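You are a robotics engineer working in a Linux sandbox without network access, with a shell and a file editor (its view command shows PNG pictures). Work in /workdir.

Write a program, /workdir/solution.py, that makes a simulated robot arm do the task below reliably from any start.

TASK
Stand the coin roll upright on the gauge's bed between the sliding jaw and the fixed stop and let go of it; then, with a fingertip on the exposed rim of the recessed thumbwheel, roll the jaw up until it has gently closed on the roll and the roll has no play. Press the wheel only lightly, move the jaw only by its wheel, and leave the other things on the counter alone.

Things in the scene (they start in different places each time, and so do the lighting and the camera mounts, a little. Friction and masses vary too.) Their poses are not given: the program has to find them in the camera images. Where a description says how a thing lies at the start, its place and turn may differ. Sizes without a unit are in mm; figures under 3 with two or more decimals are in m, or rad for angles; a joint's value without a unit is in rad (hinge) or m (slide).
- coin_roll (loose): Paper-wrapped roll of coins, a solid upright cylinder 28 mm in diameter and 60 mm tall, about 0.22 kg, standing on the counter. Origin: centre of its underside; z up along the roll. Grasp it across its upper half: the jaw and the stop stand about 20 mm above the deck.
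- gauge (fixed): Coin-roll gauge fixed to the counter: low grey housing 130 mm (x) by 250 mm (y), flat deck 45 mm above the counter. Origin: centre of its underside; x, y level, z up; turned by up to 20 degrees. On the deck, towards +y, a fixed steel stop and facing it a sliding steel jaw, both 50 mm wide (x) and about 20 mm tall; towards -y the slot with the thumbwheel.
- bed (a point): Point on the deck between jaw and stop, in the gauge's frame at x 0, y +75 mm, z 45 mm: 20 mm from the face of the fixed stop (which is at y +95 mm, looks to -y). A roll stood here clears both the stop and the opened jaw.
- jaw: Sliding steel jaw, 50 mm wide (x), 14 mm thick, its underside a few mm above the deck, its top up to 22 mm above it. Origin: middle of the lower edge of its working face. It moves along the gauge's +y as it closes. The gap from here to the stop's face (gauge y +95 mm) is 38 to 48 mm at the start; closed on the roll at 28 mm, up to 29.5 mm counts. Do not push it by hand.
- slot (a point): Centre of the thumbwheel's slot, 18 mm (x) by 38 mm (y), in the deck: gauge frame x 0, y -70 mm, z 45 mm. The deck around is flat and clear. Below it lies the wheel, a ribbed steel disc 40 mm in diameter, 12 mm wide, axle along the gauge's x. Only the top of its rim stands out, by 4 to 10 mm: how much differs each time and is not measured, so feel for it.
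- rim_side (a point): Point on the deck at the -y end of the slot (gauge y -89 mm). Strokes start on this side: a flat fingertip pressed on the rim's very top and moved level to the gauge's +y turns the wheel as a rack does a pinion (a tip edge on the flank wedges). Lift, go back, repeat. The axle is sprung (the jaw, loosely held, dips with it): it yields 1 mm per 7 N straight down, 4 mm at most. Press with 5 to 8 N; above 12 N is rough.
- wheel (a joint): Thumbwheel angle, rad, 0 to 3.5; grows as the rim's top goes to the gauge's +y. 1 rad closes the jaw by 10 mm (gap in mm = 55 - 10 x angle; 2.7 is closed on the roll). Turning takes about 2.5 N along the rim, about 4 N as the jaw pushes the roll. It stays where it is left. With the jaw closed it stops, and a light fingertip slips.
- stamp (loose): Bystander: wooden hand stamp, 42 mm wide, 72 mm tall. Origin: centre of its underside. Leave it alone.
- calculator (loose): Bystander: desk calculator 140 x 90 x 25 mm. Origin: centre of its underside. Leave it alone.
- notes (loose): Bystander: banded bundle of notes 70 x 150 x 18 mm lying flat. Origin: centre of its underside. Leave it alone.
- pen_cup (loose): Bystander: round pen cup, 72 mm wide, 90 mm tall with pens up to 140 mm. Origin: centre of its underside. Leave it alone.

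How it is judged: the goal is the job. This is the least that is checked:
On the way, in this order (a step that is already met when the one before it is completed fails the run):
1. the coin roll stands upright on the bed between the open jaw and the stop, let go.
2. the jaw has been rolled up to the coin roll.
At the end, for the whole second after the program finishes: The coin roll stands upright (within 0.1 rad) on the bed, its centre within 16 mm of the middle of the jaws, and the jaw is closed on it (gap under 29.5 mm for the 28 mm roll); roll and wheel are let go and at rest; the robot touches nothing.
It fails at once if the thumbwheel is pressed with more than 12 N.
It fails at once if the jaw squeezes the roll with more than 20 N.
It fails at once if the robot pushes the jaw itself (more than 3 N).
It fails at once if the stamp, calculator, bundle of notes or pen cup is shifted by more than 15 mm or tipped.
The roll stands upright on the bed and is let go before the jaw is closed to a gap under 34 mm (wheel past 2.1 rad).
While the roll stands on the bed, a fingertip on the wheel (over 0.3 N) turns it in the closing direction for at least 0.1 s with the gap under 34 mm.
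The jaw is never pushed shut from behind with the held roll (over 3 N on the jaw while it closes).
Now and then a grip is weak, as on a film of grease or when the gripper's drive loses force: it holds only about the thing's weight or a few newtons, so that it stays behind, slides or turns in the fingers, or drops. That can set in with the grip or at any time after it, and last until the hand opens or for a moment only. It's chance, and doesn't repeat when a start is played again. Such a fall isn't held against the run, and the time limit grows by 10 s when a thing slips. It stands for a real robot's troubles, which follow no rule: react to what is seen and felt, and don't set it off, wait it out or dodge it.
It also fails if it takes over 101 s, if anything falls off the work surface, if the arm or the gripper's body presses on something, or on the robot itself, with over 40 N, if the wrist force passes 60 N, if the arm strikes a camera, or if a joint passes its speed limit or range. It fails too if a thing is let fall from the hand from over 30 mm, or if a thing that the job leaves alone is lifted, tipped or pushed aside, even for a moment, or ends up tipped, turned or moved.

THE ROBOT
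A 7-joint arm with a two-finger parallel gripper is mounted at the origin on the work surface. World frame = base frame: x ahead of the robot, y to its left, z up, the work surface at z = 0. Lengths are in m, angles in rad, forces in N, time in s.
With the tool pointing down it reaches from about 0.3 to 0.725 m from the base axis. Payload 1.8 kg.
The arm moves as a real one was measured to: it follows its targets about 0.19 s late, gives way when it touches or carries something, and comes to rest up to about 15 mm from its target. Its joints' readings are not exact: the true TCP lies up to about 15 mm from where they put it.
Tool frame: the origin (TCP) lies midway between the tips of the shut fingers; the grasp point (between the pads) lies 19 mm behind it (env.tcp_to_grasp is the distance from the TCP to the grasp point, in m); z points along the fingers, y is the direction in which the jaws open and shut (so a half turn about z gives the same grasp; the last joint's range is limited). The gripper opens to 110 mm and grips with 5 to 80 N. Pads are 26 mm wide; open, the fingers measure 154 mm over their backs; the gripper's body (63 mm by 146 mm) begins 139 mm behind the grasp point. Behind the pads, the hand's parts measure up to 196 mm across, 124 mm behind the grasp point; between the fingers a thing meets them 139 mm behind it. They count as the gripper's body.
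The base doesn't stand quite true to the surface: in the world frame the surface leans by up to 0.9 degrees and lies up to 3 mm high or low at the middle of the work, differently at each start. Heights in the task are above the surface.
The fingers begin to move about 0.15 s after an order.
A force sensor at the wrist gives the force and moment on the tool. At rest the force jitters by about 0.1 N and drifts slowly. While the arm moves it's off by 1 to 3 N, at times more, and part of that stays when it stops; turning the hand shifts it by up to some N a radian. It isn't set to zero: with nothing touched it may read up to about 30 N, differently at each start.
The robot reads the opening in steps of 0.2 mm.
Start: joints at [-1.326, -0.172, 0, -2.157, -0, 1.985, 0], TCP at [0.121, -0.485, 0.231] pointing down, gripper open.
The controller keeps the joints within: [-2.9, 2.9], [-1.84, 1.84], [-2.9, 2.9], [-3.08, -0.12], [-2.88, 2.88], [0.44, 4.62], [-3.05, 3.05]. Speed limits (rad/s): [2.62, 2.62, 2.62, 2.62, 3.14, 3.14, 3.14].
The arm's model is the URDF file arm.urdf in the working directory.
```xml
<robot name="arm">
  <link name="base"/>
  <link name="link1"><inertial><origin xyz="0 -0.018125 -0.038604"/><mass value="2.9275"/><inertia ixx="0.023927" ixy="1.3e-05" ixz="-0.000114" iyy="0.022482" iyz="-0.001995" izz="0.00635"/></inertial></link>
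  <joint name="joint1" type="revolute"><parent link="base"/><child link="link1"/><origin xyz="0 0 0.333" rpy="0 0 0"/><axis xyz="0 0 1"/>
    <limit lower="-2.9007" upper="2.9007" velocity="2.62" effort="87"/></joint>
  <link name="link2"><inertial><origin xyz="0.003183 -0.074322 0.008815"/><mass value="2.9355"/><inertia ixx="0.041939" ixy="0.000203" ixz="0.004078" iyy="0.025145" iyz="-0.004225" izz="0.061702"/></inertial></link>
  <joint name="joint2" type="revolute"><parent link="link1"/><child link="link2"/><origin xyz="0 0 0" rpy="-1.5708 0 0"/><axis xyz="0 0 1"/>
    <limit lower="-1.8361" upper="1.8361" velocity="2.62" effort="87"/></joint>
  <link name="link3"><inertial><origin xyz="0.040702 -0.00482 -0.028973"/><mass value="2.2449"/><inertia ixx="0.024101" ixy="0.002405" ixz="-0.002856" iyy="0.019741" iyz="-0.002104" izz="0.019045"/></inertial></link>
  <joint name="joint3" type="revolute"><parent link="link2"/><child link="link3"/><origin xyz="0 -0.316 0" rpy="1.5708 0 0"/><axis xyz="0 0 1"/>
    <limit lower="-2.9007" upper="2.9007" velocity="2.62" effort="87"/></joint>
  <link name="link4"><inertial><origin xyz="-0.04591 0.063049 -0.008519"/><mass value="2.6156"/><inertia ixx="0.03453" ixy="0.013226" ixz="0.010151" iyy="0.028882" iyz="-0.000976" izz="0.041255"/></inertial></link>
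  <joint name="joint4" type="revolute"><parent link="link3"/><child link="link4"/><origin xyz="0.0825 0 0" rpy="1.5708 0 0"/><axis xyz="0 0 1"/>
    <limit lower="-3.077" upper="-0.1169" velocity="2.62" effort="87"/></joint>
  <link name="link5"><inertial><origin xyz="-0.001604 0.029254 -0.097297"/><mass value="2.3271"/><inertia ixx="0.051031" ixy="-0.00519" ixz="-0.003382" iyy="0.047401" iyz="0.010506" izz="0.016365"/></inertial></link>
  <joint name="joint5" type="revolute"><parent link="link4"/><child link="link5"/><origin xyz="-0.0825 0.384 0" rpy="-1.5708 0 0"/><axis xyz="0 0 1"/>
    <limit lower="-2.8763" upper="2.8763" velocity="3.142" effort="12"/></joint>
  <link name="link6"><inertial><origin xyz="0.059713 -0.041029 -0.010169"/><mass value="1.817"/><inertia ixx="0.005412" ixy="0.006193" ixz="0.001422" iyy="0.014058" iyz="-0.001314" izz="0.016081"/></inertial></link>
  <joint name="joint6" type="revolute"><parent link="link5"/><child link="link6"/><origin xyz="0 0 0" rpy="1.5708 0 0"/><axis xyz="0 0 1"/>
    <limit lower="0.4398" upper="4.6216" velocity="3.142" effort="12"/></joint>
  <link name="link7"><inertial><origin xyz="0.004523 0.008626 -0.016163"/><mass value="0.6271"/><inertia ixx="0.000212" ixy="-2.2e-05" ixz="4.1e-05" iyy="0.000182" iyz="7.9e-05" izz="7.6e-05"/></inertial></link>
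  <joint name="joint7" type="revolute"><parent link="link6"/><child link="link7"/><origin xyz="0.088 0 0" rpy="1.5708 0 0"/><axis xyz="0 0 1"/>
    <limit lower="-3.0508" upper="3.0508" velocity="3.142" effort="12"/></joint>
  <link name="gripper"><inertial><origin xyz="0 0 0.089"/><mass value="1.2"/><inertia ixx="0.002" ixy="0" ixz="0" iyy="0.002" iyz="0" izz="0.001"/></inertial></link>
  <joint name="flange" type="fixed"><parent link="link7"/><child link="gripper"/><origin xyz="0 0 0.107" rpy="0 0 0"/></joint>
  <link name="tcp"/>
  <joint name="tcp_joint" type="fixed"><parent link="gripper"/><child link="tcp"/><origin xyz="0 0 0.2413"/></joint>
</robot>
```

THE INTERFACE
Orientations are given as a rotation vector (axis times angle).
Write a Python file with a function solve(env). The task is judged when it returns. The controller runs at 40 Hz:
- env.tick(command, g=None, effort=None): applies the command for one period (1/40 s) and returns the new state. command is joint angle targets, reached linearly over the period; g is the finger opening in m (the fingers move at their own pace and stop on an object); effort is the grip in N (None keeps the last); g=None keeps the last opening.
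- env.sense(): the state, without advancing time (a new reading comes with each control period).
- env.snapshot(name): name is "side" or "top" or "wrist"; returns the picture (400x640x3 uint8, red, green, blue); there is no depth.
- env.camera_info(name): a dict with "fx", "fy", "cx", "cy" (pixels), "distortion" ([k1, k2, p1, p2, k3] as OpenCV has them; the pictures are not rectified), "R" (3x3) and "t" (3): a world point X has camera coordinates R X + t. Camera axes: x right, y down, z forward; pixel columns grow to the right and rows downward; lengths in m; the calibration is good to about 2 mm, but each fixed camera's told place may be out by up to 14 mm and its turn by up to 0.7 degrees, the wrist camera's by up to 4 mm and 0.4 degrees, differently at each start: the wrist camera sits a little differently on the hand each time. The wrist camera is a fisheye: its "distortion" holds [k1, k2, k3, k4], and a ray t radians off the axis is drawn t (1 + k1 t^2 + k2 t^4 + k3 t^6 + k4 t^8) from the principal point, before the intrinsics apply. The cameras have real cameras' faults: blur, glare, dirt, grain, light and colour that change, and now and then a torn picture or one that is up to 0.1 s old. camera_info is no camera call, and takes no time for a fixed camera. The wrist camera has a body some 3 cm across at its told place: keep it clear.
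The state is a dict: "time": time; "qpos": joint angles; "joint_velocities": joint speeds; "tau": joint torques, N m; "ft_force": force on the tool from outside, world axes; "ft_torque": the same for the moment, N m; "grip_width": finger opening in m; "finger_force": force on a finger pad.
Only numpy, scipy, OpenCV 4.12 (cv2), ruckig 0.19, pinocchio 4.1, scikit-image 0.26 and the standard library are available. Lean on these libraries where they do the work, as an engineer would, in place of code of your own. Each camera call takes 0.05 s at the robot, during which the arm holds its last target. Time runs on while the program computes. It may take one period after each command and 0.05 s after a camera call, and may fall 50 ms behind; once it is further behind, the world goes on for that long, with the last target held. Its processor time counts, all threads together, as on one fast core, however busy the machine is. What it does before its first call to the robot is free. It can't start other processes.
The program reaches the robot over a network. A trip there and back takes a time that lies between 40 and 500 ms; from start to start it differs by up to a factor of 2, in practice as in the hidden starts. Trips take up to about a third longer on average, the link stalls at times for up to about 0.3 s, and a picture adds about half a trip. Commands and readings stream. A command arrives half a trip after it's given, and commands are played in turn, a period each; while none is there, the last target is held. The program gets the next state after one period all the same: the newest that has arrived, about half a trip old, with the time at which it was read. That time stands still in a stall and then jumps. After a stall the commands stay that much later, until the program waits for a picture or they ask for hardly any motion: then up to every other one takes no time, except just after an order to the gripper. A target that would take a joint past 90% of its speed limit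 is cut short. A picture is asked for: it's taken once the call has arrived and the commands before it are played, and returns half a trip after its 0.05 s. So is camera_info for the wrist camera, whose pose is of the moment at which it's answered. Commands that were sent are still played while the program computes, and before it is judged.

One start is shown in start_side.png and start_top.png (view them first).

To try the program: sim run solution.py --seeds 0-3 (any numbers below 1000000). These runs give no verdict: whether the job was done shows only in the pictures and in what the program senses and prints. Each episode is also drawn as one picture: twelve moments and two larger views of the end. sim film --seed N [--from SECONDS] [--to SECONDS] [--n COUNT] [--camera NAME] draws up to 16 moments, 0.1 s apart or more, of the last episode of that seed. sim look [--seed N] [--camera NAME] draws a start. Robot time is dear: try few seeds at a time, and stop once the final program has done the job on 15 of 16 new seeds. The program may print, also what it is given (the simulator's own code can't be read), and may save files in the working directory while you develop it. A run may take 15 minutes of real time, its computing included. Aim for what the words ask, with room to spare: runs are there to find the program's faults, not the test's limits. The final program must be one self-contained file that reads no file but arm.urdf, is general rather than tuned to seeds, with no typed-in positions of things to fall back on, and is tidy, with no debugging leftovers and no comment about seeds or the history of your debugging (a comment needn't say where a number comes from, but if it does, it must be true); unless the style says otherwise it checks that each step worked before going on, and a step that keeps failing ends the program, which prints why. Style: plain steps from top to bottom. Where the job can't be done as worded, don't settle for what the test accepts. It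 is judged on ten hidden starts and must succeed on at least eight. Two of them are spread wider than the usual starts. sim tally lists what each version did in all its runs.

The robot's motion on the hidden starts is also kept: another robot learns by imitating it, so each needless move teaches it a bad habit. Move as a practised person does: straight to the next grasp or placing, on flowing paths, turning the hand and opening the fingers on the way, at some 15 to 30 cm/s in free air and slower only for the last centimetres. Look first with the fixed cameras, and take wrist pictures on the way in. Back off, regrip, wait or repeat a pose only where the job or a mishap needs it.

View /workdir/start_side.png

View /workdir/start_top.png

```bash
cd /workdir; ls -la; sim --help; cat arm.urdf | tail -20; nproc; python3 -V
```

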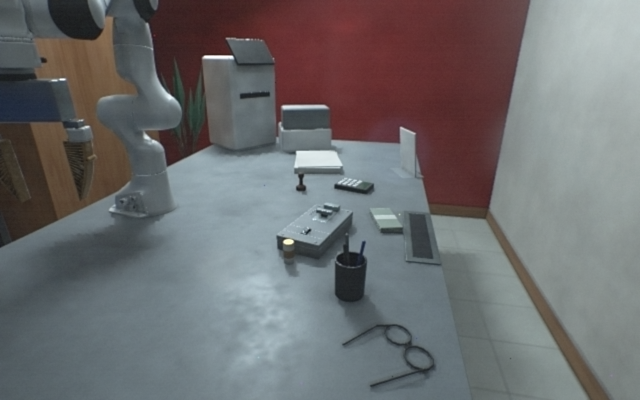

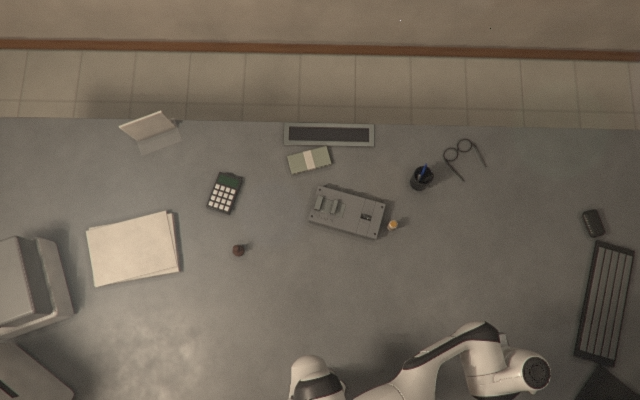

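```text
total 588
drwxr-xr-x  3 agent agent   4096 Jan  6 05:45 .
drwxr-xr-x 23 root  root    4096 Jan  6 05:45 ..
-rw-r--r--  1 agent agent   3548 Jan  1  1970 arm.urdf
drwxr-xr-x  2 agent agent   4096 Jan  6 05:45 pics
-rw-r--r--  1 agent agent 268861 Jan  1  1970 start_side.png
-rw-r--r--  1 agent agent 314809 Jan  1  1970 start_top.png
usage: sim [-h] {run,look,film,tally} ...

positional arguments:
  {run,look,film,tally}

options:
  -h, --help            show this help message and exit
  <link name="link3"><inertial><origin xyz="0.040702 -0.00482 -0.028973"/><mass value="2.2449"/><inertia ixx="0.024101" ixy="0.002405" ixz="-0.002856" iyy="0.019741" iyz="-0.002104" izz="0.019045"/></inertial></link>
  <joint name="joint3" type="revolute"><parent link="link2"/><child link="link3"/><origin xyz="0 -0.316 0" rpy="1.5708 0 0"/><axis xyz="0 0 1"/>
    <limit lower="-2.9007" upper="2.9007" velocity="2.62" effort="87"/></joint>
  <link name="link4"><inertial><origin xyz="-0.04591 0.063049 -0.008519"/><mass value="2.6156"/><inertia ixx="0.03453" ixy="0.013226" ixz="0.010151" iyy="0.028882" iyz="-0.000976" izz="0.041255"/></inertial></link>
  <joint name="joint4" type="revolute"><parent link="link3"/><child link="link4"/><origin xyz="0.0825 0 0" rpy="1.5708 0 0"/><axis xyz="0 0 1"/>
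    <limit lower="-3.077" upper="-0.1169" velocity="2.62" effort="87"/></joint>
  <link name="link5"><inertial><origin xyz="-0.001604 0.029254 -0.097297"/><mass value="2.3271"/><inertia ixx="0.051031" ixy="-0.00519" ixz="-0.003382" iyy="0.047401" iyz="0.010506" izz="0.016365"/></inertial></link>
  <joint name="joint5" type="revolute"><parent link="link4"/><child link="link5"/><origin xyz="-0.0825 0.384 0" rpy="-1.5708 0 0"/><axis xyz="0 0 1"/>
    <limit lower="-2.8763" upper="2.8763" velocity="3.142" effort="12"/></joint>
  <link name="link6"><inertial><origin xyz="0.059713 -0.041029 -0.010169"/><mass value="1.817"/><inertia ixx="0.005412" ixy="0.006193" ixz="0.001422" iyy="0.014058" iyz="-0.001314" izz="0.016081"/></inertial></link>
  <joint name="joint6" type="revolute"><parent link="link5"/><child link="link6"/><origin xyz="0 0 0" rpy="1.5708 0 0"/><axis xyz="0 0 1"/>
    <limit lower="0.4398" upper="4.6216" velocity="3.142" effort="12"/></joint>
  <link name="link7"><inertial><origin xyz="0.004523 0.008626 -0.016163"/><mass value="0.6271"/><inertia ixx="0.000212" ixy="-2.2e-05" ixz="4.1e-05" iyy="0.000182" iyz="7.9e-05" izz="7.6e-05"/></inertial></link>
  <joint name="joint7" type="revolute"><parent link="link6"/><child link="link7"/><origin xyz="0.088 0 0" rpy="1.5708 0 0"/><axis xyz="0 0 1"/>
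    <limit lower="-3.0508" upper="3.0508" velocity="3.142" effort="12"/></joint>
  <link name="gripper"><inertial><origin xyz="0 0 0.089"/><mass value="1.2"/><inertia ixx="0.002" ixy="0" ixz="0" iyy="0.002" iyz="0" izz="0.001"/></inertial></link>
  <joint name="flange" type="fixed"><parent link="link7"/><child link="gripper"/><origin xyz="0 0 0.107" rpy="0 0 0"/></joint>
  <link name="tcp"/>
  <joint name="tcp_joint" type="fixed"><parent link="gripper"/><child link="tcp"/><origin xyz="0 0 0.2413"/></joint>
</robot>4
Python 3.13.15
```

```bash
cd /workdir; sim run --help; sim look --help; sim film --help; ls pics; for s in 1 2 3; do sim look --seed $s; done; sim look --seed 1 --camera wrist; ls pics
```

```text
usage: sim run [-h] [--seeds SEEDS] [--film] program

positional arguments:
  program

options:
  -h, --help     show this help message and exit
  --seeds SEEDS
  --film
usage: sim look [-h] [--seed SEED] [--camera CAMERA]

options:
  -h, --help       show this help message and exit
  --seed SEED
  --camera CAMERA
usage: sim film [-h] [--seed SEED] [--from START] [--to STOP] [--n N]
                [--camera CAMERA]

options:
  -h, --help       show this help message and exit
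  --seed SEED
  --from START
  --to STOP
  --n N
  --camera CAMERA
picture: /workdir/pics/look_1.png
picture: /workdir/pics/look_2.png
picture: /workdir/pics/look_3.png
picture: /workdir/pics/look_4.png
look_1.png
look_2.png
look_3.png
look_4.png
```

View /workdir/pics/look_1.png

View /workdir/pics/look_2.png

View /workdir/pics/look_3.png

View /workdir/pics/look_4.png

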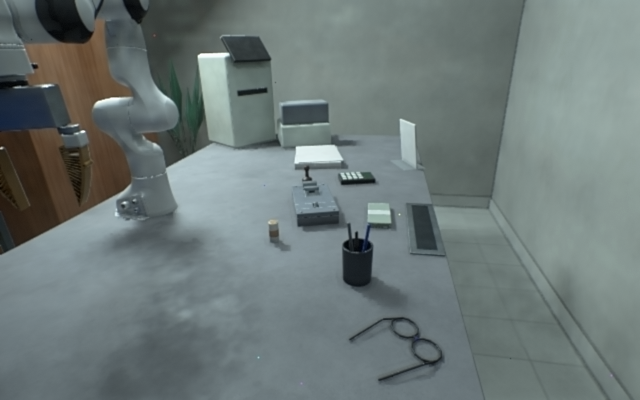

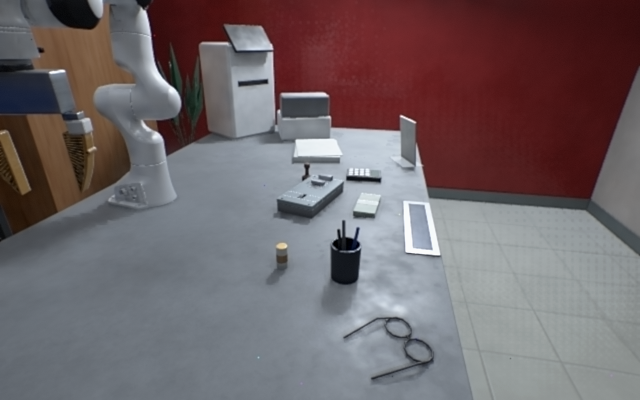

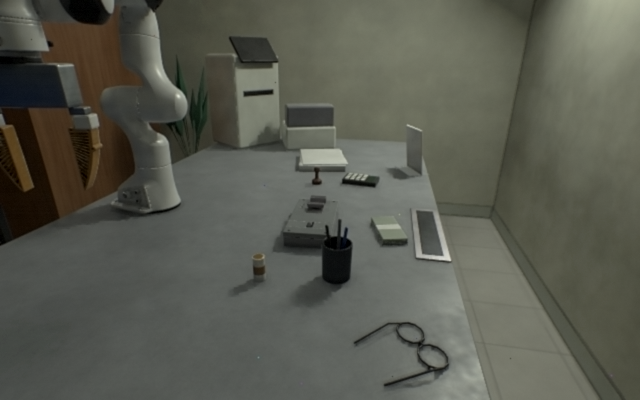

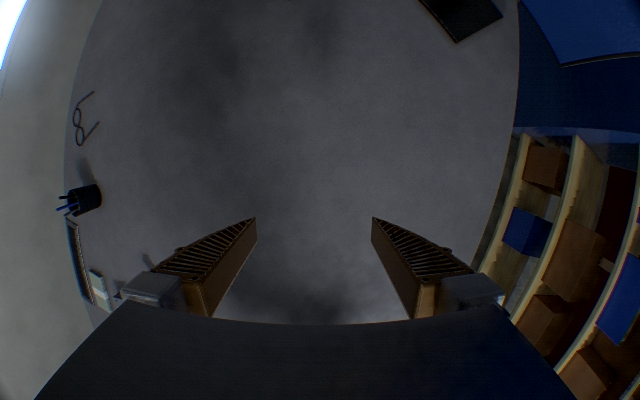

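```bash
cd /workdir; mkdir -p d; cat > probe0.py <<'E'
import numpy as np, pickle, time, os
def solve(env):
    s=env.sense(); out={'s':s}
    for n in ('top','side','wrist'):
        out[n]=env.snapshot(n); out[n+'_i']=env.camera_info(n); print(n,env.sense()['time'],out[n+'_i'])
    print(s, env.tcp_to_grasp, [a for a in dir(env) if a[0]!='_'])
    k=0
    while os.path.exists(f'd/p0_{k}.pkl'): k+=1
    pickle.dump(out,open(f'd/p0_{k}.pkl','wb'))
E
sim run probe0.py --seeds 0-1; ls d pics
```

```text
seed 0: ran (2.35 s)
  peaks (forces smoothed over 0.04 s; joint_speed as a share of its limit): {'wrist_N': 0.07, 'joint_speed': 0.0}
  printed:
    top 0.2 {'fx': 507.33333333333337, 'fy': 507.33333333333337, 'cx': 325.72222222222223, 'cy': 213.27777777777777, 'distortion': array([-0.0193,  0.    ,  0.    ,  0.    ,  0.    ]), 'R': array([[-0.02518863, -0.99962103, -0.01110542],
           [-0.97977467,  0.02689146, -0.1982888 ],
           [ 0.1985123 ,  0.00588618, -0.98008072]]), 't': array([-0.00533406,  0.58986241,  1.71597985])}
    side 0.5333 {'fx': 365.2888888888889, 'fy': 365.2888888888889, 'cx': 319.5, 'cy': 199.5, 'distortion': array([-0.05,  0.06,  0.  ,  0.  ,  0.  ]), 'R': array([[ 0.98186989,  0.18945989,  0.00603866],
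           [ 0.07272579, -0.34709766, -0.9350049 ],
           [-0.17504992,  0.91849233, -0.35458337]]), 't': array([-0.57234781,  0.01399973,  1.28293343])}
    wrist 0.975 {'fx': 247.50400000000002, 'fy': 247.604, 'cx': 319.03200000000004, 'cy': 202.93200000000002, 'distortion': array([-0.02034, -0.0004 , -0.00025, -0.00034]), 'R': array([[-9.70123629e-01, -2.42609929e-01, -7.52815170e-04],
           [-2.36341661e-01,  9.44348768e-01,  2.28796904e-01],
           [-5.47974805e-02,  2.22139204e-01, -9.73473888e-01]]), 't': array([-0.00297217,  0.45592649,  0.57211538])}
    {'time': 0.0, 'qpos': array([-1.32600398e+00, -1.72324256e-01,  7.85897340e-06, -2.15743428e+00,
           -2.24052023e-07,  1.98509203e+00,  7.76621374e-06]), 'joint_velocities': array([-1.90174195e-03, -5.77210154e-04, -1.99389769e-03,  4.56251448e-04,
            1.10156779e-03,  3.12548565e-03,  4.23219220e-05]), 'tau': array([ -0.05526619, -26.71104608,  -0.23205402,  25.19115767,
             0.76512717,   2.65894421,   0.04527779]), 'ft_force': array([  4.4002638 ,   8.57371846, -14.36840392]), 'ft_torque': array([ 0.28543978, -0.00236569,  0.08473707]), 'finger_force': 0.0, 'grip_width': 0.11050000000000001} 0.0189 ['IKError', 'camera_info', 'sense', 'snapshot', 'tcp_to_grasp', 'tick']
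seed 1: ran (2.35 s)
  peaks (forces smoothed over 0.04 s; joint_speed as a share of its limit): {'wrist_N': 0.1, 'joint_speed': 0.0}
  printed:
    top 0.2083 {'fx': 507.33333333333337, 'fy': 507.33333333333337, 'cx': 325.72222222222223, 'cy': 213.27777777777777, 'distortion': array([-0.0193,  0.    ,  0.    ,  0.    ,  0.    ]), 'R': array([[-0.03353162, -0.99934878, -0.01332864],
           [-0.98079927,  0.03546689, -0.19176781],
           [ 0.19211565,  0.00664243, -0.98134981]]), 't': array([0.03077163, 0.57547862, 1.73671144])}
    side 0.5 {'fx': 365.2888888888889, 'fy': 365.2888888888889, 'cx': 319.5, 'cy': 199.5, 'distortion': array([-0.05,  0.06,  0.  ,  0.  ,  0.  ]), 'R': array([[ 0.98393667,  0.17359961, -0.04161492],
           [ 0.02802959, -0.38045644, -0.92437397],
           [-0.17630362,  0.908359  , -0.37921097]]), 't': array([-0.57637194,  0.03339682,  1.27698041])}
    wrist 0.975 {'fx': 247.50400000000002, 'fy': 247.604, 'cx': 319.03200000000004, 'cy': 202.93200000000002, 'distortion': array([-0.02034, -0.0004 , -0.00025, -0.00034]), 'R': array([[-9.70123742e-01, -2.42609476e-01, -7.52755475e-04],
           [-2.36341126e-01,  9.44348558e-01,  2.28798323e-01],
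           [-5.47977777e-02,  2.22140593e-01, -9.73473554e-01]]), 't': array([-0.00297305,  0.45592323,  0.5721145 ])}
    {'time': 0.0, 'qpos': array([-1.32599925e+00, -1.72327262e-01,  8.72485907e-07, -2.15744617e+00,
            1.18147492e-06,  1.98510308e+00, -2.08302475e-06]), 'joint_velocities': array([-0.00178525, -0.00066296,  0.00211815,  0.00113201,  0.00087105,
            0.00181639,  0.00150894]), 'tau': array([  0.32924801, -26.87488975,   0.22057958,  25.16338374,
             0.79529677,   2.64305559,   0.04505316]), 'ft_force': array([ 1.30893021, -8.09057624, -3.70284785]), 'ft_torque': array([ 0.01964639, -0.01495844,  0.02880666]), 'finger_force': 0.0, 'grip_width': 0.11050000000000001} 0.0189 ['IKError', 'camera_info', 'sense', 'snapshot', 'tcp_to_grasp', 'tick']
2 run
d:
p0_0.pkl
p0_1.pkl

pics:
look_1.png
look_2.png
look_3.png
look_4.png
```

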